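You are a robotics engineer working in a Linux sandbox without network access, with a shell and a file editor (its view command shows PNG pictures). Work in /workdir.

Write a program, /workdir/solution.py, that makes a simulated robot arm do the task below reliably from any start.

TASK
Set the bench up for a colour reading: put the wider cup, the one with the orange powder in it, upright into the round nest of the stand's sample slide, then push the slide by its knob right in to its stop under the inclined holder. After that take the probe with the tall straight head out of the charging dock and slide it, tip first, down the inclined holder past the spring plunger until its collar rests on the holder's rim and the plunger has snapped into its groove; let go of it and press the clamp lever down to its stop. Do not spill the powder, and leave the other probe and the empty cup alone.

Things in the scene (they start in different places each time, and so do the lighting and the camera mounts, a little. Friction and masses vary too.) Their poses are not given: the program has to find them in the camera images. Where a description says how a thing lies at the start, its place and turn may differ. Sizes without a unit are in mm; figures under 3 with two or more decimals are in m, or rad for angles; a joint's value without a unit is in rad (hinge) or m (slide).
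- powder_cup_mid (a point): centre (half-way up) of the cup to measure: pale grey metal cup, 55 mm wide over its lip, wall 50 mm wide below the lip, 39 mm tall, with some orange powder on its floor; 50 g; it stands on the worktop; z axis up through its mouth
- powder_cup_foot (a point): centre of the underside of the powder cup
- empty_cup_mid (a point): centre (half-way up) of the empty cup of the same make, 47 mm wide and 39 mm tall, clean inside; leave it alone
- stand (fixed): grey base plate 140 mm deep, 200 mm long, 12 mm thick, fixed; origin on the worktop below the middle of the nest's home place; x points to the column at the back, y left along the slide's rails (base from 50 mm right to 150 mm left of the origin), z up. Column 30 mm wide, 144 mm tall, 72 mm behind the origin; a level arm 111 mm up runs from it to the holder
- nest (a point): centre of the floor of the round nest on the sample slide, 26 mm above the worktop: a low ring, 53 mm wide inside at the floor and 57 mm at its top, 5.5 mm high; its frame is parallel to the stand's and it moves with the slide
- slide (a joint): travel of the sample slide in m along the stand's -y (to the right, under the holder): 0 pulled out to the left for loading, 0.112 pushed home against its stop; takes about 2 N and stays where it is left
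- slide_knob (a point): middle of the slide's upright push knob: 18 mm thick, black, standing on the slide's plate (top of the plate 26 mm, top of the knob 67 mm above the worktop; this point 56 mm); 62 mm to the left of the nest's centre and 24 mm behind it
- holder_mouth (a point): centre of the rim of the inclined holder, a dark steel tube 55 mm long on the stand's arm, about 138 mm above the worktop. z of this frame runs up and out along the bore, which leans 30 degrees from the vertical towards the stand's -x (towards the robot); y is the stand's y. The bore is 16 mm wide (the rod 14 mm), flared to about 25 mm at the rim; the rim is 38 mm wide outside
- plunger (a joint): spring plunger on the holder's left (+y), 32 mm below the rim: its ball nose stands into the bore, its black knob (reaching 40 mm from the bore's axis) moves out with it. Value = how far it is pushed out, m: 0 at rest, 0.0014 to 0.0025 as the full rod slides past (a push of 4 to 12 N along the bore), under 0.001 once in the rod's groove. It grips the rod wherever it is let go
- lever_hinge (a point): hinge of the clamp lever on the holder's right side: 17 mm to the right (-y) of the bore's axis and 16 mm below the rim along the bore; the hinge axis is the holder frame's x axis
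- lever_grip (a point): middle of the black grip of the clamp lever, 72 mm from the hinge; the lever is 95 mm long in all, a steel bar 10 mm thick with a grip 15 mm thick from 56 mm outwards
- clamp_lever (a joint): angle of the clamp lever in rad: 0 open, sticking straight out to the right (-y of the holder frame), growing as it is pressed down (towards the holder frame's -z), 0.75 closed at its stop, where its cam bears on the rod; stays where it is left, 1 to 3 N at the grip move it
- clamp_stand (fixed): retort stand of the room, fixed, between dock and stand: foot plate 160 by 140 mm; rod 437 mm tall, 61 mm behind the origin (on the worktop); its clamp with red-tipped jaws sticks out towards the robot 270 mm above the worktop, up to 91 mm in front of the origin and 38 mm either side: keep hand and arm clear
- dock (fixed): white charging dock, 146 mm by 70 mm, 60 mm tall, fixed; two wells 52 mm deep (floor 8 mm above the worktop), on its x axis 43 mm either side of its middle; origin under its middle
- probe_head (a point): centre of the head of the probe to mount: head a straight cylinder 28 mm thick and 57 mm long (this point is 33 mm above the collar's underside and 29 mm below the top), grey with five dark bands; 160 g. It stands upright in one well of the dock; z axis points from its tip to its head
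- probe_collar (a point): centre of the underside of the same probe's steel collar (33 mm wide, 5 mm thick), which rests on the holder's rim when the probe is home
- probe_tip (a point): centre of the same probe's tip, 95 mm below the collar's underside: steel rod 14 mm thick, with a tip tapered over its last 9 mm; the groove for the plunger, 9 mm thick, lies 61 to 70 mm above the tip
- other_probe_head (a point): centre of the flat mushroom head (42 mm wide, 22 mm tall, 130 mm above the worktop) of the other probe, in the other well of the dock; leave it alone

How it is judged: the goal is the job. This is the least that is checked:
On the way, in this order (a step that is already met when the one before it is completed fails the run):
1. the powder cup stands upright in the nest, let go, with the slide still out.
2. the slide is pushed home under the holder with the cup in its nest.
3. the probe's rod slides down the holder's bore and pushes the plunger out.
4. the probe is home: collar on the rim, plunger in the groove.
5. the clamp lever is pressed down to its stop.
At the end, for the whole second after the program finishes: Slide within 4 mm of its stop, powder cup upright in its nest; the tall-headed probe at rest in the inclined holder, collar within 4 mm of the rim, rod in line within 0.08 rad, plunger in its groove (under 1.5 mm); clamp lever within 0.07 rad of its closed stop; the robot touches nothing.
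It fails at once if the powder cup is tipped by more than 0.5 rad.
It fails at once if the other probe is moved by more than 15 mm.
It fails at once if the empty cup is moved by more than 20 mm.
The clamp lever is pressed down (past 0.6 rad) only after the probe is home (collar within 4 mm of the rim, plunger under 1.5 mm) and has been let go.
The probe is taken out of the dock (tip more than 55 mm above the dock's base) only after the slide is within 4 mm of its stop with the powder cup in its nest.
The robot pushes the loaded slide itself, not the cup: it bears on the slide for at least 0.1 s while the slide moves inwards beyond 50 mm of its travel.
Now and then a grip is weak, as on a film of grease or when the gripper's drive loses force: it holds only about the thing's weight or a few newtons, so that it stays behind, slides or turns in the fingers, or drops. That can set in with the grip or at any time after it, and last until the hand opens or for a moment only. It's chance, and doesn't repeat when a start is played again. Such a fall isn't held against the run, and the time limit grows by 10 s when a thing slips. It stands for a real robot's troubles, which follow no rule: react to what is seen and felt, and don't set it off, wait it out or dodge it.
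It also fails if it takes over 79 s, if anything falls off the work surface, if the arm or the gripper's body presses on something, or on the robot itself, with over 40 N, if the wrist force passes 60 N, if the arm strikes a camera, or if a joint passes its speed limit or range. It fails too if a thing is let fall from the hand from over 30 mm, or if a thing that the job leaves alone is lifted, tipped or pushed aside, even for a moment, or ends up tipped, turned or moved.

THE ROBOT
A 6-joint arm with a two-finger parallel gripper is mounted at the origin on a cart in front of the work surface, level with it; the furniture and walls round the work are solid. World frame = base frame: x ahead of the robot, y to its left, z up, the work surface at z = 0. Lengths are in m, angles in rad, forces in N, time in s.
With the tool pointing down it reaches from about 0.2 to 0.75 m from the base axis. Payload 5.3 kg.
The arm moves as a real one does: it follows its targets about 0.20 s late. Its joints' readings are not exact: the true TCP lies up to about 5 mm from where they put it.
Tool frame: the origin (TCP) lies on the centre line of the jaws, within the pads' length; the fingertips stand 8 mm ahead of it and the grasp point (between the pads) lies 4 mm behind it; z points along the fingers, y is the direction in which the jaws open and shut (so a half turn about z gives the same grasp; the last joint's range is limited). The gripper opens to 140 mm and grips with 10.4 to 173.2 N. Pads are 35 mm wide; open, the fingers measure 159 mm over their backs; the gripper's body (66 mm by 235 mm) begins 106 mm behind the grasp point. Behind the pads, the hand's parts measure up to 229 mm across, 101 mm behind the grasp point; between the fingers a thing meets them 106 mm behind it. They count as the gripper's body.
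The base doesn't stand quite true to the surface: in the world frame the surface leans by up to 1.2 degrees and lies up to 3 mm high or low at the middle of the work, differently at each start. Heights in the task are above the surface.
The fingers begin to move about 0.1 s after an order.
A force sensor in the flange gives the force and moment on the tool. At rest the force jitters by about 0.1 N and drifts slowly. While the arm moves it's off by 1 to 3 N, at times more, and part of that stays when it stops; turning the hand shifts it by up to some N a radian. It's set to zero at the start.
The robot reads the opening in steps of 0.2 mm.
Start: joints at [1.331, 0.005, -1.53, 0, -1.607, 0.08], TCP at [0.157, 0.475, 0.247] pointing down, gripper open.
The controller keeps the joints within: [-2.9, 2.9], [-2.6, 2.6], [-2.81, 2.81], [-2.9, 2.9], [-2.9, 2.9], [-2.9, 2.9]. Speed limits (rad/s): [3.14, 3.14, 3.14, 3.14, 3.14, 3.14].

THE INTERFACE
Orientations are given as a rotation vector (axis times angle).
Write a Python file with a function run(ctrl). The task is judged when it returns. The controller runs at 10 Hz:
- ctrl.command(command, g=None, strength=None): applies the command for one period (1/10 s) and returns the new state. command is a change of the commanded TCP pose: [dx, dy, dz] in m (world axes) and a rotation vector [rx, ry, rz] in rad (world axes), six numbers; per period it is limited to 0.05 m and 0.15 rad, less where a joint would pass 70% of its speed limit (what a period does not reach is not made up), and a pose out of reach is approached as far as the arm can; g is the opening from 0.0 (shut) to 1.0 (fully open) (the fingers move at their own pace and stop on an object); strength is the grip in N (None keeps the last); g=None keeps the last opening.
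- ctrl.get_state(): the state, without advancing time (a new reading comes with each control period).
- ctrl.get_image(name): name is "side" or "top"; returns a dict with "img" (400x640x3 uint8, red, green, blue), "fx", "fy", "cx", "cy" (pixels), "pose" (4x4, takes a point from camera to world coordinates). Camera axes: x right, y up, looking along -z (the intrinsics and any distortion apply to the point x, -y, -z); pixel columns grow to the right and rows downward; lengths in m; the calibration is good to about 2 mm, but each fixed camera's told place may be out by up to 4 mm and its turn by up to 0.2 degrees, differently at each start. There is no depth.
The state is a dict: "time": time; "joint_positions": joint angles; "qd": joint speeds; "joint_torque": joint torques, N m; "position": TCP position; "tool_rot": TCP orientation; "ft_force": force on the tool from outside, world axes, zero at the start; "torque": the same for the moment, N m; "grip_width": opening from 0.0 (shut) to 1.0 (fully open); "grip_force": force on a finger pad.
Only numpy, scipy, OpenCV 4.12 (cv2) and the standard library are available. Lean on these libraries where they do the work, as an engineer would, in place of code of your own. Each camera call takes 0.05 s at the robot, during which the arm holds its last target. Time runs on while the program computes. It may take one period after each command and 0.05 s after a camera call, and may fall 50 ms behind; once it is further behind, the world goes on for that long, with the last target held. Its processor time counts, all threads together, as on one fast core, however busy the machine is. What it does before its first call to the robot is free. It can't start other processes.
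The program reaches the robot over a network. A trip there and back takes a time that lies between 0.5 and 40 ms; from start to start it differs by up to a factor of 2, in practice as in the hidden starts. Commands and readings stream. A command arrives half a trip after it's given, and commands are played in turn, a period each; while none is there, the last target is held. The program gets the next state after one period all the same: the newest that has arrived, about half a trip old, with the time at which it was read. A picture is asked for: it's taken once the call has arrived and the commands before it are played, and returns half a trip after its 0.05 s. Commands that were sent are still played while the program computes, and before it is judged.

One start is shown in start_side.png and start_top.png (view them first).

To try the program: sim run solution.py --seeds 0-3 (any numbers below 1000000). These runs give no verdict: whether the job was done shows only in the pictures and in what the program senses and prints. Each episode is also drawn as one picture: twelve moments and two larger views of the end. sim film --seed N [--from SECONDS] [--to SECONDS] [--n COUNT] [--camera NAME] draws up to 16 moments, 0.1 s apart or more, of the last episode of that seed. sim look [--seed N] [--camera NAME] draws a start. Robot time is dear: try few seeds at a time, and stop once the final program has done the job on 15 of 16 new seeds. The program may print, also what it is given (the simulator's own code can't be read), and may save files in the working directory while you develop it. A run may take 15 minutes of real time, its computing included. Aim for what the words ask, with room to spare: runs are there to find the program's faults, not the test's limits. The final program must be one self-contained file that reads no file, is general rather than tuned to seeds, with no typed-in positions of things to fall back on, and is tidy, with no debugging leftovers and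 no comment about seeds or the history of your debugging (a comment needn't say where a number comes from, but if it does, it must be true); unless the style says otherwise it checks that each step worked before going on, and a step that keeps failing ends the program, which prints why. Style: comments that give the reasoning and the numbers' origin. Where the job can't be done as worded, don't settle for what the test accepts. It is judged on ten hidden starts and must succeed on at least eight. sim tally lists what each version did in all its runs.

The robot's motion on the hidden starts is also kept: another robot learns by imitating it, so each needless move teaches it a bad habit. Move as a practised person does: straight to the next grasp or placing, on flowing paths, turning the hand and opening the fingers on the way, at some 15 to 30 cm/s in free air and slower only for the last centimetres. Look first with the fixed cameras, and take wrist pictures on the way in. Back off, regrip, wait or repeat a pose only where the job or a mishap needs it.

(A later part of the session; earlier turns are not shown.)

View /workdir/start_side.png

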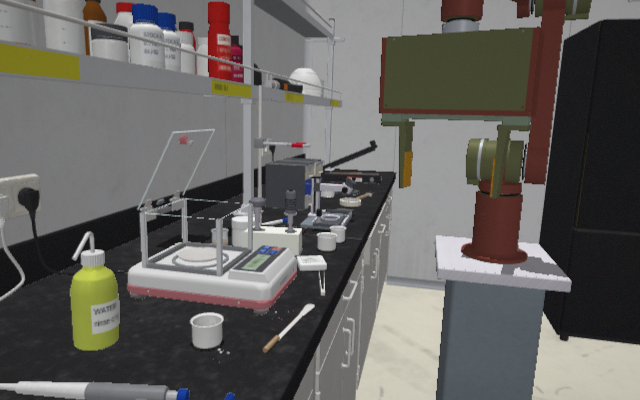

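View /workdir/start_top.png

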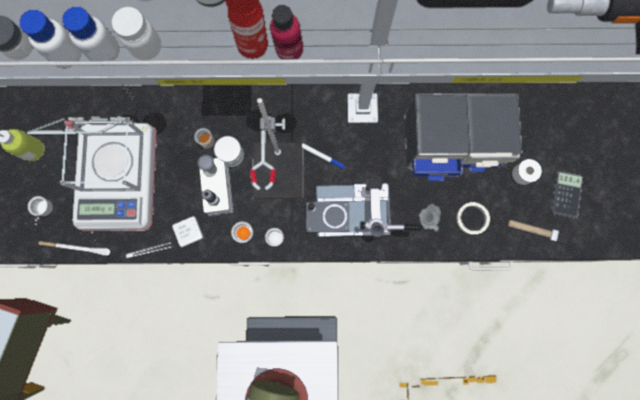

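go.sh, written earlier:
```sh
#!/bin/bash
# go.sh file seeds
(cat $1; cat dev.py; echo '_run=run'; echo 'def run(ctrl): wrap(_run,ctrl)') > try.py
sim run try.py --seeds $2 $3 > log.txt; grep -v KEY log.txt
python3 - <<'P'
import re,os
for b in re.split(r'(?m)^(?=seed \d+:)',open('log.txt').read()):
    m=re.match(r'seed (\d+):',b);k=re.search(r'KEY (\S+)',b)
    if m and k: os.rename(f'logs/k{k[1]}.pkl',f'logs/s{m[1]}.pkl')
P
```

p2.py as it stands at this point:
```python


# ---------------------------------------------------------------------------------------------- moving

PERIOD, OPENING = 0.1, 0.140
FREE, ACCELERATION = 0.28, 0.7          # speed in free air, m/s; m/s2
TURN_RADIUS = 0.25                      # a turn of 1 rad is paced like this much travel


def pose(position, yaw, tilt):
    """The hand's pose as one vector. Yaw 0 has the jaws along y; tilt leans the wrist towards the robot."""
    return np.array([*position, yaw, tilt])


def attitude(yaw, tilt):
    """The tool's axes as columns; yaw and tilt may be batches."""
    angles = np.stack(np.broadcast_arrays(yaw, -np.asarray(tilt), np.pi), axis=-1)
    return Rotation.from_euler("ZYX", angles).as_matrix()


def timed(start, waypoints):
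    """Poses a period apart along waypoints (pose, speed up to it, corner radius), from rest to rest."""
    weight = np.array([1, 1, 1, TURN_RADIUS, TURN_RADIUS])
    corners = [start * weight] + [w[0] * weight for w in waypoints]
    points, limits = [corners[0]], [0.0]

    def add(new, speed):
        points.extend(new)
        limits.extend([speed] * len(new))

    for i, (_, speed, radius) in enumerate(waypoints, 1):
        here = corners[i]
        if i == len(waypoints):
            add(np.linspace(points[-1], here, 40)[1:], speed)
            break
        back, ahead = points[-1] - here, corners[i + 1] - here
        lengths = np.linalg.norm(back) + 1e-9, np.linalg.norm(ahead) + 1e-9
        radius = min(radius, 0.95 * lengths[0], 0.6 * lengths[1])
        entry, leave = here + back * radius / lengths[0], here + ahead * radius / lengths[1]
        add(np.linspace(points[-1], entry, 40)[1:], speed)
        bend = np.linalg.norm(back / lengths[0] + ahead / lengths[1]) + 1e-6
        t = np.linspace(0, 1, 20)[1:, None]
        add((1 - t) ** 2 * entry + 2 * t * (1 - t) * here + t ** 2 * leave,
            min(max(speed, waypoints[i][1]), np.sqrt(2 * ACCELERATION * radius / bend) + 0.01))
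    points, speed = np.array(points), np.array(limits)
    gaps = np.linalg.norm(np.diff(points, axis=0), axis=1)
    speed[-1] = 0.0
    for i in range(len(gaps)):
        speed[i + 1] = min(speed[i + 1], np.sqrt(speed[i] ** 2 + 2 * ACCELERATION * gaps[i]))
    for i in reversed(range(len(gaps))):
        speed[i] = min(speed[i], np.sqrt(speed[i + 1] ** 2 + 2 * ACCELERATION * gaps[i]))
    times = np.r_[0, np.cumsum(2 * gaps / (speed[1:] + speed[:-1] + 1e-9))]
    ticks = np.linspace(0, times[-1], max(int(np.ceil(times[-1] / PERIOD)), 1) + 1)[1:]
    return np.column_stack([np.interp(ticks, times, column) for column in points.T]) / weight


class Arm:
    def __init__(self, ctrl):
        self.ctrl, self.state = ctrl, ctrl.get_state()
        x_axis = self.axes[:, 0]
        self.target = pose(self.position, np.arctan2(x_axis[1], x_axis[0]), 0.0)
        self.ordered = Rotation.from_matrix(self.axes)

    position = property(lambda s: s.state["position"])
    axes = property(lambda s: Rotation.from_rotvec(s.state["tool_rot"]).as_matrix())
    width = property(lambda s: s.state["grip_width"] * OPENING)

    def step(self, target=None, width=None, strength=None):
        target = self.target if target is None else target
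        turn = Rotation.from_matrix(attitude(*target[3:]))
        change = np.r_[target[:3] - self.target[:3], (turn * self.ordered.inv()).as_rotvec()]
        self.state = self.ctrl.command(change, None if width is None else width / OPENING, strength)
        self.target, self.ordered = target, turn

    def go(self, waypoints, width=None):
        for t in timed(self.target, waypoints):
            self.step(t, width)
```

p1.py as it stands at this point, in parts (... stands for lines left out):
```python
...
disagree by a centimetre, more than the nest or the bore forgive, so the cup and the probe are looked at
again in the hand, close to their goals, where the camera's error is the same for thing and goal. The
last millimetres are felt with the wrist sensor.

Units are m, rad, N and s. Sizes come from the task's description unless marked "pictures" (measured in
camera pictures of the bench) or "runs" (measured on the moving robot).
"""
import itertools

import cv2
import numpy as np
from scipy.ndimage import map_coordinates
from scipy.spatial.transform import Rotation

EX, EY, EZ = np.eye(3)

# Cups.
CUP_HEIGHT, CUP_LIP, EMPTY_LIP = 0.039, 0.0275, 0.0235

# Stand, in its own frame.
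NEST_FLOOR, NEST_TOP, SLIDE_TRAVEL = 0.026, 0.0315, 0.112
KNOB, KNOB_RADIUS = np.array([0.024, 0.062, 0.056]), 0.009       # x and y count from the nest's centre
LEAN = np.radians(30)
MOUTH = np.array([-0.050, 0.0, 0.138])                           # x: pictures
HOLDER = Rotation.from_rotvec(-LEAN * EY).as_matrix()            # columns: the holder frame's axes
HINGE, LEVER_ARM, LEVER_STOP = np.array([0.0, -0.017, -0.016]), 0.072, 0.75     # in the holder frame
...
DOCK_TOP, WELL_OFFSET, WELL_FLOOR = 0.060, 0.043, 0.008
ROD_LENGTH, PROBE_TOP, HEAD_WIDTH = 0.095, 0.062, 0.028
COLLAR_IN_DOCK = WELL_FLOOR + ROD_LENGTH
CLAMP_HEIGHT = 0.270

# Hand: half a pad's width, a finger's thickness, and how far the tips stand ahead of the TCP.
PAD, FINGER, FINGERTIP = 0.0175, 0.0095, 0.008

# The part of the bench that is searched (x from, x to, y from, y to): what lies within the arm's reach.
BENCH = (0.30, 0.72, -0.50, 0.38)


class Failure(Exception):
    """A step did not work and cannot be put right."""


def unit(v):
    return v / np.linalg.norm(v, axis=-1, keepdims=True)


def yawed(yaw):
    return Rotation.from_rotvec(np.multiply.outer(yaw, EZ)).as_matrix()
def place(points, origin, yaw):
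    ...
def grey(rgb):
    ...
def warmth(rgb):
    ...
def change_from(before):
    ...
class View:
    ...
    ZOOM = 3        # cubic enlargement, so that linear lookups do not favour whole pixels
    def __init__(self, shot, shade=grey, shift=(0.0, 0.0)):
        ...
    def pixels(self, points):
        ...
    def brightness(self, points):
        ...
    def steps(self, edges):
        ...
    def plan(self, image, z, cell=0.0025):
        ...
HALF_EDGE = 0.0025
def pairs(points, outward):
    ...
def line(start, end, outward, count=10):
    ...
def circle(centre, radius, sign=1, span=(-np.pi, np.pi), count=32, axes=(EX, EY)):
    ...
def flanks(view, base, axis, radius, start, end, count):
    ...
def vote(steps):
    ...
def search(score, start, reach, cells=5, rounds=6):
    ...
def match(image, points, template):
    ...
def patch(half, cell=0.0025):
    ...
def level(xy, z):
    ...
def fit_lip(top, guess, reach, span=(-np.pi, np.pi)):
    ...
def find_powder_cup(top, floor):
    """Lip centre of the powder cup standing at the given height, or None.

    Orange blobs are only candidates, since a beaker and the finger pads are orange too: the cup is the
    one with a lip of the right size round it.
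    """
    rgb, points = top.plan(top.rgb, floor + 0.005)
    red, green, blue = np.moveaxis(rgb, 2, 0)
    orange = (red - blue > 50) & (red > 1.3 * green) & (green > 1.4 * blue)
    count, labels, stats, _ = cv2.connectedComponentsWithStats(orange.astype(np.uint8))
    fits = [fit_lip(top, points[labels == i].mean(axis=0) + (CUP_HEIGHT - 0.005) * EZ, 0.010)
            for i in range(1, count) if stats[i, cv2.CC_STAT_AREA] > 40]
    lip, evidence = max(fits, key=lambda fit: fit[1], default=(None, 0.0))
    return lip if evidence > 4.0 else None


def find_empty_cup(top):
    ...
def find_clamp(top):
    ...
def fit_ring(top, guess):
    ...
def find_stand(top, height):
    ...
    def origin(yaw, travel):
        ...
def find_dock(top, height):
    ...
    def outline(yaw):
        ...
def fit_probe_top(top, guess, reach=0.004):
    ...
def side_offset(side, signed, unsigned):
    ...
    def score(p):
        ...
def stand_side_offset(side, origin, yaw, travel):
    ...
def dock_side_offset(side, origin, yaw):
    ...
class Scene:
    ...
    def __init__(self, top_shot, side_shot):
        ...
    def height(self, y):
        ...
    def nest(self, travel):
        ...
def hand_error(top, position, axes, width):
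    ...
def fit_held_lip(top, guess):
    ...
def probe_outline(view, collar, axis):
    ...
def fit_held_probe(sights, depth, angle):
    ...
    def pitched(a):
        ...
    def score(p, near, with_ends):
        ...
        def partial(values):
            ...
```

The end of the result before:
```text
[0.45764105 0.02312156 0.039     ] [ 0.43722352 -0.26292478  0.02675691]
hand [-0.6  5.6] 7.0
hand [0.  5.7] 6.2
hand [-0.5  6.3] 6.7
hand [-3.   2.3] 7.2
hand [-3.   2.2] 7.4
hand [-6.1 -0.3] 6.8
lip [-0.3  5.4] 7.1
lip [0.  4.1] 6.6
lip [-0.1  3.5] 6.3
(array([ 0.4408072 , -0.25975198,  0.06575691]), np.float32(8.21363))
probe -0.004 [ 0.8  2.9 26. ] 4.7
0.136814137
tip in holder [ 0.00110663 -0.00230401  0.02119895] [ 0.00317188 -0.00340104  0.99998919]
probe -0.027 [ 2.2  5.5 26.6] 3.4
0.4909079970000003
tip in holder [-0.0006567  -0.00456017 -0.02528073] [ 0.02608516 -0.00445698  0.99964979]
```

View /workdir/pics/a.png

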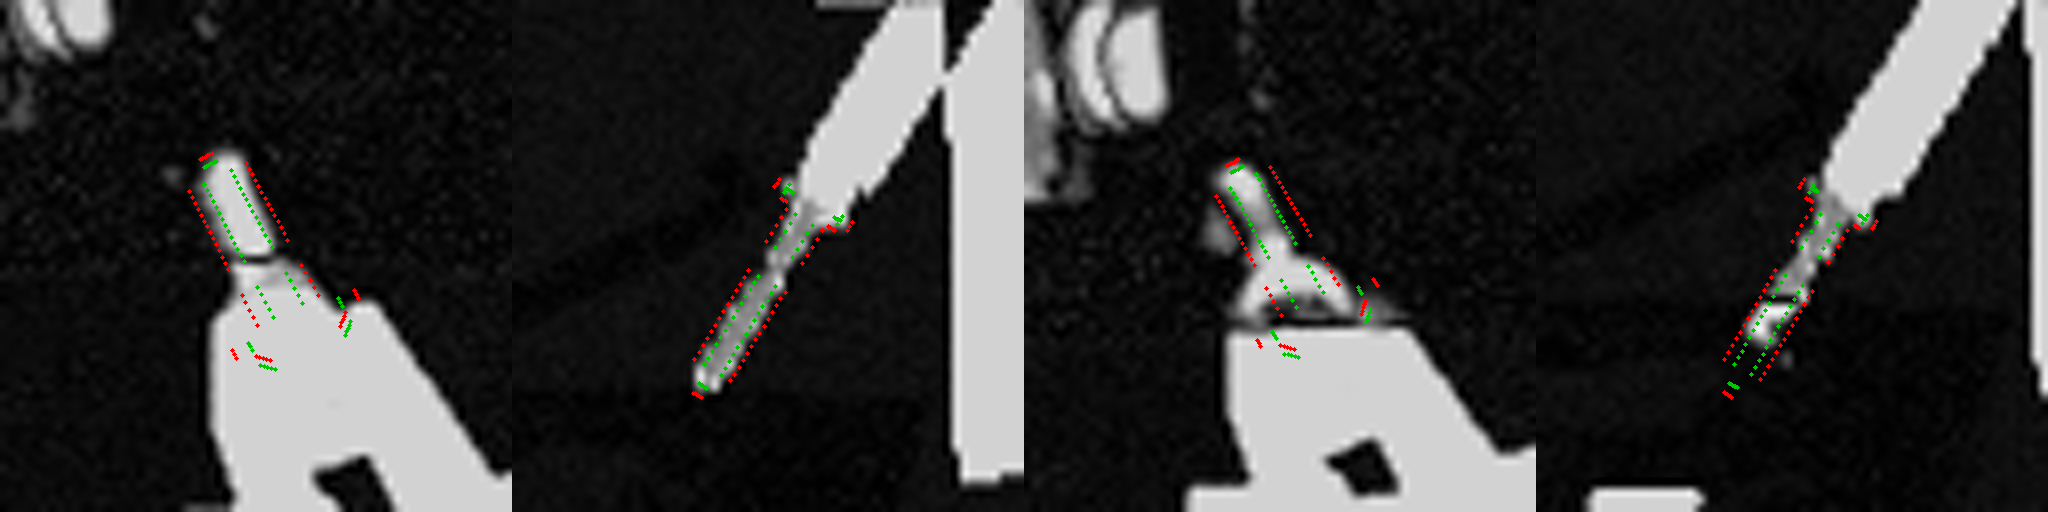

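```bash
cd /workdir; python3 - <<'E'
s=open('p2.py').read()
s=s[:s.index('class Arm:')]
s+='''class Arm:
    """The robot, with the pose last commanded and the last few readings."""

    def __init__(self, ctrl):
        self.ctrl = ctrl
        self.states = deque([ctrl.get_state()], maxlen=5)
        self.target = pose(self.position, np.arctan2(self.axes[1, 0], self.axes[0, 0]), 0.0)
        self.commanded = Rotation.from_matrix(self.axes)
        self.holding = None             # width of what the fingers hold

    @property
    def position(self):
        return self.states[-1]["position"]

    @property
    def axes(self):
        return Rotation.from_rotvec(self.states[-1]["tool_rot"]).as_matrix()

    @property
    def width(self):
        return self.states[-1]["grip_width"] * OPENING

    def step(self, target=None, width=None, strength=None):
        target = self.target if target is None else target
        turn = Rotation.from_matrix(attitude(*target[3:]))
        change = np.r_[target[:3] - self.target[:3], (turn * self.commanded.inv()).as_rotvec()]
        self.states.append(self.ctrl.command(change, None if width is None else width / OPENING, strength))
        self.target, self.commanded = target, turn
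        if self.holding and self.width < 0.6 * self.holding:
            self.holding = None
            raise Mishap("it slipped out of the fingers")

    def moved(self, change):
        return self.target + pose(change, 0, 0)

    def go(self, *waypoints, width=None):
        """Follow waypoints through the air. Moving jolts the sensor by up to 5 N (runs); 15 N is a knock."""
        for target in timed(self.target, waypoints):
            before = self.wrench()
            self.step(target, width)
            if np.linalg.norm(self.states[-1]["ft_force"] - before[0]) > 15:
                self.step(pose(self.states[0]["position"], *self.target[3:]))
                raise Mishap("the hand ran into something")

    def wrench(self):
        return [np.median([s[key] for s in self.states], axis=0) for key in ("ft_force", "torque")]

    def felt(self, zero):
        """Force on the fingertips since zero. Across the hand it is taken from the moment, which is far
        steadier than the force reading; the sensor sits 0.26 m behind the TCP (runs)."""
        along, state = self.axes[:, 2], self.states[-1]
        return along * (along @ (state["ft_force"] - zero[0])) + np.cross(state["torque"] - zero[1], along) / 0.26

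    def feel(self, direction, distance, limit, zero, speed=lambda done: CREEP, give=0.0):
        """Advance until something pushes back with limit newtons, and stop pushing. False if nothing does.

        With give, the hand also steps aside by that much per newton of sideways force, every period.
        """
        done = 0.0
        while done < distance:
            force = self.felt(zero)
            against = -force @ direction
            if against > limit:
                self.step(self.moved(direction * (direction @ (self.position - self.target[:3]))))
                return True
            aside = force + against * direction
            aside *= give * max(0.0, 1 - 0.5 / (np.linalg.norm(aside) + 1e-9))      # under 0.5 N is noise
            advance = PERIOD * (speed(done) if against < 0.7 * limit else min(speed(done), CREEP))
            self.step(self.moved(advance * direction + np.clip(aside, -0.001, 0.001)))
            done += advance
        return False

    def grip(self, size, strength):
        """Close on a thing of the given width and wait until the fingers have stopped on it."""
        for i in range(12):
            self.step(width=0.0, strength=strength)
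            if i >= 2 and abs(self.states[-2]["grip_width"] * OPENING - self.width) < 0.001:
                break
        if abs(self.width - size) > 0.006:
            raise Mishap(f"the fingers closed to {self.width * 1000:.0f} mm, not to {size * 1000:.0f}")
        self.holding = size

    def release(self, width):
        self.holding = None
        for _ in range(8):
            self.step(width=width)
            if self.width > width - 0.010:
                break

    def look(self, *cameras):
        """Pictures, each with the TCP and tool axes at its moment, for the arm is still settling then."""
        before = self.states[-1]
        shots = [self.ctrl.get_image(camera) for camera in cameras]
        self.step()
        # The time between the two readings, less the period, went on the camera calls in equal parts,
        # each of which ends with its 0.05 s. Meanwhile the arm closed in on its target exponentially.
        gap = self.states[-1]["time"] - before["time"]
        moments = (gap - PERIOD) * np.arange(1, len(shots) + 1) / len(shots) - 0.05
        shares = np.expm1(-moments / SETTLING) / np.expm1(-gap / SETTLING)
        return [(shot, before["position"] + share * (self.position - before["position"]), self.axes)
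                for shot, share in zip(shots, shares)]


# -------------------------------------------------------------------------------------------- planning

def chain(start, end, radius, count):
    """Spheres (x, y, z, radius) in a row, standing in for an obstacle."""
    return np.column_stack([np.linspace(start, end, count), np.full(count, radius)])


def obstacles(scene, with_probe):
    """What the hand has to keep clear of when it grasps."""
    def in_dock(point):
        return scene.dock + yawed(scene.dock_yaw) @ point

    # The clamp's red jaws are 28 mm behind its tips and 122 mm before its rod; the shelf's front edge
    # is 167 mm behind them, with its underside 0.39 m up (pictures).
    jaws, shelf = scene.clamp, scene.clamp[0] + 0.167
    rod = jaws + [0.122, -0.012, 0]
    spheres = [chain(jaws + [x, -0.027, 0], jaws + [x, 0.027, 0], 0.011, 5) for x in (-0.018, 0.0, 0.018, 0.036)]
    spheres += [chain(jaws, jaws + 0.12 * EX, 0.008, 10), chain(rod - 0.015 * EY, rod + 0.010 * EY, 0.018, 3),
                chain(rod - 0.25 * EZ, rod + 0.167 * EZ, 0.007, 25)]
    spheres += [chain([shelf + 0.02, -0.1, z], [shelf + 0.02, 0.45, z], 0.02, 28) for z in (0.41, 0.45, 0.49, 0.53)]
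    spheres += [chain(in_dock([-0.063, y, 0.05]), in_dock([0.063, y, 0.05]), 0.012, 12) for y in (-0.025, 0.025)]
    spheres += [chain(in_dock([x, -0.025, 0.05]), in_dock([x, 0.025, 0.05]), 0.012, 5) for x in (-0.063, 0.063)]
    spheres += [chain(in_dock([-WELL_OFFSET, 0, 0.08]), in_dock([-WELL_OFFSET, 0, 0.13]), 0.022, 4),
                chain(scene.empty - 0.03 * EZ, scene.empty - 0.005 * EZ, EMPTY_LIP, 3)]
    if with_probe:
        knob = scene.nest(scene.travel) + scene.axes @ (KNOB - NEST_FLOOR * EZ)
        spheres += [chain(in_dock([WELL_OFFSET, 0, 0.08]), in_dock([WELL_OFFSET, 0, 0.155]), 0.017, 6),
                    chain(knob - 0.02 * EZ, knob + 0.002 * EZ, KNOB_RADIUS, 3),
                    chain(scene.mouth, scene.mouth - 0.03 * scene.holder[:, 2] + 0.02 * EY, 0.022, 3)]
    return np.vstack(spheres)


def clearance(spheres, position, axes, width):
    """Least gap between the hand and the spheres. The body's length, 238 mm, and the wrist: pictures."""
    finger = width / 2 + 0.006
    boxes = np.array([[[0, 0, -0.1715], [0.033, 0.1175, 0.0665]], [[0, 0, -0.33], [0.033, 0.033, 0.092]],
                      [[0, finger, -0.05], [PAD, 0.006, 0.058]], [[0, -finger, -0.05], [PAD, 0.006, 0.058]]])
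    local = (spheres[:, :3] - position) @ axes
    outside = np.maximum(np.abs(local - boxes[:, :1]) - boxes[:, 1:], 0)
    return np.min(np.linalg.norm(outside, axis=2) - spheres[:, 3])


def roomiest(options, room):
    """The (yaw, tilt) with enough room, 20 mm, that is nearest the plain one; room gives an option's gap."""
    best = max(options, key=lambda o: min(room(*o), 0.020) - 0.004 * abs(o[0]) - 0.015 * o[1])
    print('room',np.round(best,2),round(room(*best),4)) #DBG
    if room(*best) < 0.003:
        raise Failure("there is no room for the hand")
    return best
'''
s=s.replace('''TURN_RADIUS =''','''CREEP = 0.015                           # the arm gives 6 N/mm (runs), so a stop met this fast sees under 20 N
SETTLING = 0.13                         # time constant with which the arm closes in on a target (runs)
TURN_RADIUS =''')
open('p2.py','w').write(s)
s=open('p1.py').read()
s=s.replace('import itertools\n','import itertools\nfrom collections import deque\n')
s=s.replace('''def unit(v)''','''class Mishap(Exception):
    """A step went wrong in a way that another try may put right."""


def unit(v)''')
s=s.replace('''    orange = (red - blue > 50) & (red > 1.3 * green) & (green > 1.4 * blue)
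''','''    orange = (red - blue > 50) & (red > 1.3 * green) & (green > 1.4 * blue) & (points[..., 0] < CUP_REACH)
''').replace('''BENCH = (0.30, 0.72, -0.50, 0.38)
''','''BENCH = (0.30, 0.72, -0.50, 0.38)
CUP_REACH = 0.64
''')
s+='''

def cup_seat(shot, nest):
    """How far the cup's lip and its powder are from the nest's axis. A cup that rides on the ring leans
    back towards the middle, so its lip alone can look right."""
    lip, evidence = fit_lip(View(shot), nest + CUP_HEIGHT * EZ, 0.010)
    powder = View(shot, lambda rgb: rgb[..., 0] - rgb[..., 2])
    far = np.arctan2(*(nest - powder.eye)[1::-1])       # the wall hides the side towards the camera
    edge = circle([0, 0, 0], POWDER_RADIUS, span=(far - 1.9, far + 1.9))
    xy, _ = search(lambda p: vote(powder.steps(edge + level(p, nest[2] + 0.005)[:, None])),
                   nest[:2], [0.010, 0.010], cells=11)
    print('seat',((lip-nest)[:2]*1e3).round(1),((xy-nest[:2])*1e3).round(1),round(evidence,1),round(_,1)) #DBG
    return max(np.linalg.norm((lip - nest)[:2]), np.linalg.norm(xy - nest[:2])) if evidence > 4.0 else np.inf


def probe_standout(side, scene):
    """How far the let-go probe's collar stands off the holder's rim, or None if no probe is there."""
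    axis, across = scene.holder[:, 2], scene.holder[:, 0]
    crown = scene.mouth + PROBE_TOP * axis
    head = np.vstack([flanks(side, scene.mouth, axis, HEAD_WIDTH / 2, 0.025, PROBE_TOP - 0.004, 6),
                      line(crown - 0.009 * across, crown + 0.009 * across, axis, 12)])
    (out, _), evidence = search(lambda p: vote(side.steps(head + (p @ [axis, across])[:, None])),
                                [0.004, 0.0], [0.012, 0.004], cells=13)
    print('standout',round(out*1e3,1),round(_*1e3,1),round(evidence,1)) #DBG
    return out if evidence > 2.0 else None
'''
s=s.replace('''CUP_HEIGHT, CUP_LIP, EMPTY_LIP = 0.039, 0.0275, 0.0235
''','''CUP_HEIGHT, CUP_LIP, EMPTY_LIP = 0.039, 0.0275, 0.0235
POWDER_RADIUS = 0.019                                            # pictures
''')
open('p1.py','w').write(s)
E
cat > p3.py <<'E'


# --------------------------------------------------------------------------------------------- the job

# The hand leans back while it handles the cup: its tall body then stays clear of the retort clamp, and
# the top camera sees the fingertips and the cup's front half.
CUP_TILT = 0.46
CUP_DEPTH = 0.012                       # TCP below the lip, along the fingers; the tips end 12 mm above the foot
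CUP_GRIP, CUP_OPEN, CUP_FORCE = 0.053, 0.076, 20.0
PROBE_DEPTH = 0.027                     # TCP above the collar's underside: the pads cover 43 mm of the head
PROBE_OPEN, PROBE_FORCE = 0.056, 60.0   # five times the plunger's greatest push


class Job:
    def __init__(self, ctrl):
        self.arm = Arm(ctrl)
        self.scene = Scene(ctrl.get_image("top"), ctrl.get_image("side"))
        self.error = np.zeros(3)        # where the cameras see the hand, less where the joints put it
        self.dock_error = np.zeros(3)   # the same as found at the cup, the nearest place to the dock

    def at(self, point, yaw, tilt):
        """The pose that brings the TCP to a point given in the cameras' world."""
        return pose(point - self.error, yaw, tilt)

    # -- cup

    def load_cup(self, again):
        arm, scene = self.arm, self.scene
        top, floor = scene.top, 0.0
        if again:
            arm.release(CUP_OPEN)
            arm.go((arm.moved(-0.07 * arm.axes[:, 2]), 0.15, 0))
            (shot, _, _), = arm.look("top")
            top = View(shot)
        lip = find_powder_cup(top, floor)
        if lip is None:
            raise Mishap("the powder cup was not found")
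        x, y, _ = (lip - scene.nest(scene.travel)) @ scene.axes
        floor = scene.height(lip[1]) + (NEST_FLOOR if abs(x) < 0.06 and y < 0.08 else 0.0)
        lip = find_powder_cup(top, floor)
        above_foot = self.pick_cup(lip)
        self.set_cup(above_foot)

    def pick_cup(self, lip):
        """Grasp the cup; returns the TCP's place relative to its foot, for a hand without yaw."""
        arm, spheres = self.arm, obstacles(self.scene, with_probe=True)

        def room(yaw, tilt):
            axes = attitude(yaw, tilt)
            return min(clearance(spheres, lip + (CUP_DEPTH - back) * axes[:, 2], axes, CUP_OPEN)
                       for back in (0.0, 0.03, 0.06))

        yaw, tilt = roomiest([(yaw, CUP_TILT) for yaw in np.arange(-0.9, 0.91, 0.1)], room)
        along = attitude(yaw, tilt)[:, 2]
        grasp = lip + CUP_DEPTH * along

        # Come in along the fingers. With the tips just above the lip, see where the hand really is.
        way = [(self.at(grasp - 0.052 * along, yaw, tilt), 0.20, 0)]
        if np.linalg.norm(arm.position - grasp) > 0.2:
            way.insert(0, (self.at(grasp - 0.12 * along - 0.03 * EX, yaw, tilt), FREE, 0.07))
        arm.go(*way, width=CUP_OPEN)
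        (shot, position, axes), = arm.look("top")
        error = hand_error(View(shot, warmth), position, axes, arm.width)
        if error is None:
            raise Mishap("the fingers were not seen over the cup")
        self.error = self.dock_error = error
        arm.go((self.at(grasp - 0.035 * along, yaw, tilt), 0.10, 0.008), (self.at(grasp, yaw, tilt), 0.10, 0))
        arm.step()
        arm.grip(CUP_GRIP, CUP_FORCE)
        return CUP_HEIGHT * EZ + CUP_DEPTH * attitude(0.0, tilt)[:, 2]

    def set_cup(self, above_foot):
        arm, scene = self.arm, self.scene
        nest, yaw = scene.nest(scene.travel), scene.yaw
        offset = yawed(yaw) @ above_foot

        def foot_at(height):
            return self.at(nest + offset + height * EZ, yaw, CUP_TILT)

        # Carry the foot 11 mm above the slide's knob, the tallest thing on the way.
        carry = foot_at(0.052)
        lift = arm.moved((carry[2] - arm.target[2]) * EZ)
        arm.go((lift, 0.20, 0.035), (carry, 0.25, 0.02), (foot_at(0.024), 0.12, 0))

        # The nest catches only 3.5 mm of error, so look at the cup where it hangs above it.
        for _ in range(3):
            (shot, position, axes), = arm.look("top")
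            expected = position - offset + CUP_HEIGHT * EZ
            lip, evidence = fit_held_lip(View(shot), expected + self.error)
            hand_error(View(shot, warmth), position, axes, arm.width) #DBG
            if evidence > 3.0:
                self.error = lip - expected
            arm.go((foot_at(0.015), 0.06, 0.004), (foot_at(0.007), 0.05, 0))
            landed = arm.feel(-EZ, 0.018, 3.0, arm.wrench(), give=0.0002)
            high = arm.position[2] - foot_at(0.0)[2]
            print('landed',landed,round(high*1e3,1),(arm.position-foot_at(0)[:3]).round(4)) #DBG
            if not landed:
                raise Mishap("the cup met no floor")
            break
        arm.release(0.070)              # leaves 8 mm between the left finger and the knob
        arm.go((arm.moved(-0.060 * arm.axes[:, 2]), 0.18, 0))
        (shot, _, _), = arm.look("top")
        if cup_seat(shot, nest) > 0.003:
            raise Mishap("the cup is not seated in the nest")

    # -- slide

    def push_slide(self, again):
        """Push the knob with the back of the shut fingers, which is 35 mm wide and needs no fine aim."""
        arm, scene = self.arm, self.scene
        left, yaw = scene.axes[:, 1], scene.yaw

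        def pushing(travel, tilt, up=0.0):
            knob = scene.nest(travel) + scene.axes @ (KNOB - NEST_FLOOR * EZ)
            return self.at(knob + (KNOB_RADIUS + FINGER) * left + (0.002 + up) * EZ, yaw, tilt)

        # The hand starts leaning, for the retort clamp, and comes upright on the way, for the holder.
        way = [(pushing(SLIDE_TRAVEL - 0.005, 0.0), 0.11, 0)]
        if not again:
            start = scene.travel - 0.011
            way = [(pushing(start, 0.42, up=0.050), 0.22, 0.025), (pushing(start, 0.38), 0.14, 0.010)] + way
        arm.go(*way, width=0.0)
        arm.step()
        arm.step()
        # The zero includes the slide's 2 N of friction.
        stopped = arm.feel(-left, 0.014, 4.0, arm.wrench())
        short = left @ (arm.position - pushing(SLIDE_TRAVEL, 0.0)[:3])
        print('slide',stopped,round(short*1e3,1)) #DBG
        if not stopped or short > 0.005:
            raise Mishap("the slide did not reach its stop")

    # -- probe

    def pick_probe(self, again):
        """Draw the probe out of the dock; returns the hand's tilt at the grasp."""
        arm, scene = self.arm, self.scene
        head = scene.dock + yawed(scene.dock_yaw) @ [WELL_OFFSET, 0, COLLAR_IN_DOCK + PROBE_DEPTH]
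        spheres = obstacles(scene, with_probe=False)

        def room(yaw, tilt):
            axes = attitude(yaw, tilt)
            return min(clearance(spheres, head + up * EZ, axes, PROBE_OPEN) for up in (0.0, 0.04, 0.08, 0.16))

        yaw, tilt = roomiest(list(itertools.product(np.arange(-1.2, 0.51, 0.1), (0.0, 0.15, 0.3))), room)
        if not again:
            left = scene.axes[:, 1]
            arm.go((arm.moved(0.008 * left), 0.10, 0.006), (arm.moved(0.012 * left + 0.045 * EZ), 0.2, 0)) if False else None
        self.error = self.dock_error
        over = self.at(head + 0.085 * EZ, yaw, tilt)
        way = [(over, FREE, 0.035), (self.at(head + 0.03 * EZ, yaw, tilt), 0.14, 0.0), (self.at(head, yaw, tilt), 0.10, 0)]
        if not again:
            clear = arm.moved(0.015 * scene.axes[:, 1] + 0.05 * EZ)
            way = [(clear, 0.20, 0.03), *self.round_clamp(clear, over, yaw, tilt)] + way
        arm.go(*way, width=PROBE_OPEN, from_step=5)
        arm.step()
        arm.grip(HEAD_WIDTH, PROBE_FORCE)
        return yaw, tilt
E
python3 - <<'E'
s=open('/workdir/p3.py').read()
s=s[:s.index('    # -- probe')]
s+='''    # -- probe

    def mount_probe(self, again):
        arm = self.arm
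        if again:
            arm.release(PROBE_OPEN)
        tilt = self.pick_probe(from_slide=not again)
        self.insert_probe(tilt)

    def front_of_clamp(self, y, z, yaw, tilt):
        """A pose from which hand and probe pass the retort clamp's tips with 35 mm to spare."""
        return self.at(np.array([self.scene.clamp[0] - 0.105, self.scene.clamp[1] + y, z]), yaw, tilt)

    def pick_probe(self, from_slide):
        """Grasp the probe's head from above; returns the hand's tilt against the probe."""
        arm, scene = self.arm, self.scene
        head = scene.dock + yawed(scene.dock_yaw) @ [WELL_OFFSET, 0, COLLAR_IN_DOCK + PROBE_DEPTH]
        spheres = obstacles(scene, with_probe=False)

        def room(yaw, tilt):
            axes = attitude(yaw, tilt)
            return min(clearance(spheres, head + up * EZ, axes, PROBE_OPEN) for up in (0.0, 0.04, 0.08, 0.16))

        yaw, tilt = roomiest(list(itertools.product(np.arange(-1.2, 0.51, 0.1), (0.0, 0.15, 0.3))), room)
        self.error = self.dock_error
        way = [(self.at(head + 0.09 * EZ, yaw, tilt), FREE, 0.035), (self.at(head, yaw, tilt), 0.12, 0)]
        if from_slide:
            # Draw away from the knob and the clamp, rising, until the body is above clamp and probes.
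            off_knob = arm.moved(0.020 * scene.axes[:, 1] + 0.035 * EZ)
            way = [(off_knob, 0.20, 0.02),
                   (self.front_of_clamp(-0.09, 0.20, yaw / 4, tilt / 4), FREE, 0.08),
                   (self.front_of_clamp(0.08, 0.225, 0.7 * yaw, tilt), FREE, 0.06)] + way
        arm.go(*way, width=PROBE_OPEN, from_height=0.09)
        arm.step()
        arm.grip(HEAD_WIDTH, PROBE_FORCE)
        return tilt

    def insert_probe(self, turn):
        """Carry the probe to the holder and slide it home. turn is the hand's tilt against the probe."""
        arm, scene = self.arm, self.scene
        bore = scene.holder[:, 2]
        yaw = np.arctan2(-bore[1], -bore[0])        # takes up the worktop's sideways lean
        lean = np.arccos(bore[2])
        collar = PROBE_DEPTH * np.array([-np.sin(turn), 0, np.cos(turn)])       # in the tool frame

        def tip_at(out):
            """The pose that has the probe on the bore's axis, its tip this far outside the rim."""
            return pose(scene.mouth + (ROD_LENGTH + out) * bore - attitude(yaw, lean + turn) @ collar,
                        yaw, lean + turn)

        # Straight up out of the well. From the far well the way leads over the other probe, 141 mm tall.
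        rise = 0.165 if np.cos(scene.dock_yaw) > 0 else 0.125
        start = arm.target
        standoff = 0.035
        arm.go((arm.moved(0.05 * EZ), 0.14, 0.0), (arm.moved(rise * EZ), 0.22, 0.045),
               (self.front_of_clamp(0.07, 0.29, 0.7 * start[3], turn + 0.1), FREE, 0.07),
               (tip_at(standoff + 0.015), FREE, 0.03), (tip_at(standoff), 0.10, 0))

        # See how the probe lies in the hand. The cameras' and the joints' errors go into the result, which
        # is what aiming needs. If it has swung, the hand turns by as much and it is looked at again.
        for _ in range(3):
            (top, *top_hand), (side, *side_hand) = arm.look("top", "side")
            sights = [(View(top, change_from(scene.top)), *top_hand),
                      (View(side, change_from(scene.side), scene.side_shift), *side_hand)]
            collar, angle, evidence = fit_held_probe(sights, PROBE_DEPTH, -turn)
            if evidence < 2.0:
                raise Failure("the probe was not seen in the hand")
            swing, turn = -angle - turn, -angle
            if abs(swing) < 0.08:
                break
            arm.go((tip_at(standoff), 0.15, 0))
        else:
            raise Failure("the probe keeps swinging in the fingers")
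        self.error = attitude(yaw, lean + turn)[:, 1] * collar[1]

        arm.go((tip_at(0.015), 0.08, 0.008), (tip_at(0.0), 0.06, 0))
        zero = arm.wrench()

        def speed(done):
            """Slow through the flare and the plunger, brisk in the plain bore, creeping to the rim."""
            return np.interp(done, [0.030, 0.042, 0.078, 0.090], [0.035, 0.05, 0.05, CREEP])

        stopped = arm.feel(-bore, ROD_LENGTH + 0.022, 20.0, zero, speed, give=0.00008)
        short = bore @ (arm.position - tip_at(-ROD_LENGTH)[:3])
        print('insert',stopped,round(short*1e3,1),((arm.position - tip_at(-ROD_LENGTH)[:3])@scene.holder*1e3).round(1)) #DBG
        arm.release(PROBE_OPEN)
        arm.go((arm.moved(0.065 * bore), 0.18, 0))
        (side, _, _), = arm.look("side")
        out = probe_standout(View(side, change_from(scene.side), scene.side_shift), scene)

    # -- lever

    def press_lever(self, again):
        """Press the grip down along its arc with the shut fingertips. The hand stands upright, since
        leaning along the bore its body would come down on the probe's head."""
        arm, scene = self.arm, self.scene
        hinge = scene.mouth + scene.holder @ HINGE

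        def pressing(angle, up=0.0):
            bar = scene.holder @ [0, -np.cos(angle), -np.sin(angle)]
            upper_side = unit(np.cross(bar, scene.axes[:, 0]))
            # The bar slopes down outwards, so it is the fingers' edge on the hinge's side that bears on it.
            edge = hinge + LEVER_ARM * bar + 0.0075 * upper_side
            return self.at(edge - FINGER * scene.axes[:, 1] + (FINGERTIP + up) * EZ, scene.yaw, 0.0)

        last = LEVER_STOP - 0.13        # 9 mm early: the heights of worktop and hand are each some mm off
        arc = [(pressing(angle), 0.08, 0.01) for angle in np.linspace(0.0, last, 4)]
        beside = arm.moved(-0.07 * scene.axes[:, 1] - 0.02 * EZ)
        beside[4] *= 0.6
        arm.go((beside, 0.22, 0.04), (pressing(0.0, up=0.04), 0.22, 0.03), *arc, width=0.0)
        arm.step()
        onward = unit(pressing(LEVER_STOP + 0.05)[:3] - pressing(last)[:3])
        stopped = arm.feel(onward, 0.024, 7.0, arm.wrench())
        short = onward @ (pressing(LEVER_STOP)[:3] - arm.position)
        print('lever',stopped,round(short*1e3,1)) #DBG
        arm.go((arm.moved(-0.02 * onward + 0.025 * EZ), 0.15, 0))


def run(ctrl):
    try:
        job = Job(ctrl)
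        for step in (job.load_cup, job.push_slide, job.mount_probe, job.press_lever):
            for attempt in range(3):
                try:
                    step(again=attempt > 0)
                    break
                except Mishap as mishap:
                    print(f"{step.__name__}: {mishap}")
            else:
                raise Failure(f"{step.__name__} went wrong three times")
    except Failure as failure:
        print(f"Stopped: {failure}.")
'''
open('/workdir/p3.py','w').write(s)
s=open('/workdir/p2.py').read()
s=s.replace('''width=None):
        """Follow waypoints through the air. Moving jolts the sensor by up to 5 N (runs); 15 N is a knock."""
''','''width=None, from_height=0.0):
        """Follow waypoints, setting the fingers to width once the TCP is above from_height.

        Moving jolts the sensor by up to 5 N (runs), so a jump of 15 N is a knock.
        """
''').replace("            self.step(target, width)\n","            self.step(target, width if self.position[2] > from_height else None)\n")
open('/workdir/p2.py','w').write(s)
E
cat > mk.sh <<'E'
cat p1.py p2.py p3.py > dbg.py; grep -v '#DBG' dbg.py > solution.py
E
sed -i "/^    print('cup'/d" p1.py; sh mk.sh; ./go.sh dbg.py 0-1 --film
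```

```text
seed 0: ran (28.25 s, 0.14 s of it while the program computed)
  peaks (forces smoothed over 0.04 s; joint_speed as a share of its limit): {'wrist_N': 12.97, 'joint_speed': 0.53}
  printed:
    room [-0.8   0.46] 0.0227
    hand [4.3 4.4] 5.9
    lip [-1.3 -4.1] 6.5
    hand [ 2.3 -0.9] 7.1
    landed True -1.6 [ 0.0021 -0.0007 -0.0016]
    seat [ 3.4 -1.7] [ 2.9 -1.5] 5.8 11.4
    load_cup: the cup is not seated in the nest
    room [0.9  0.46] 0.0119
    hand [ 2.9 -6.4] 6.6
    lip [-3.3  5.8] 6.3
    hand [ 3.6 -1.1] 7.6
    landed True -0.8 [ 0.0015 -0.0005 -0.0008]
    seat [3.3 0.2] [2.9 0. ] 5.5 11.2
    load_cup: the cup is not seated in the nest
    room [0.9  0.46] 0.0128
    hand [ 2.5 -6.2] 6.3
    lip [-3.1  5.9] 6.1
    hand [ 3.4 -1.1] 7.7
    landed True -0.8 [ 0.0015 -0.0005 -0.0008]
    seat [ 3.2 -0.3] [ 2.6 -0.3] 5.5 11.3
    load_cup: the cup is not seated in the nest
    Stopped: load_cup went wrong three times.
seed 1: ran (16.08 s, 0.17 s of it while the program computed)
  peaks (forces smoothed over 0.04 s; joint_speed as a share of its limit): {'wrist_N': 48.02, 'joint_speed': 0.37}
  printed:
    room [0.8  0.46] 0.0215
    hand [-1.1  3.2] 6.6
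    lip [-0.1 -0.3] 6.0
    hand [-3.2  0.9] 7.0
    landed True 0.7 [ 0.0014 -0.0008  0.0007]
    seat [ 1.  -0.6] [ 0.7 -1.7] 6.2 11.4
    slide True -1.0
    room [-0.1  0. ] 0.0284
    mount_probe: the hand ran into something
    room [-0.1  0. ] 0.0284
    mount_probe: the hand ran into something
    room [-0.1  0. ] 0.0284
    mount_probe: the hand ran into something
    Stopped: mount_probe went wrong three times.
seed 0 drawn, picture: /workdir/pics/film_26_0.png
seed 1 drawn, picture: /workdir/pics/film_26_1.png
2 run
```

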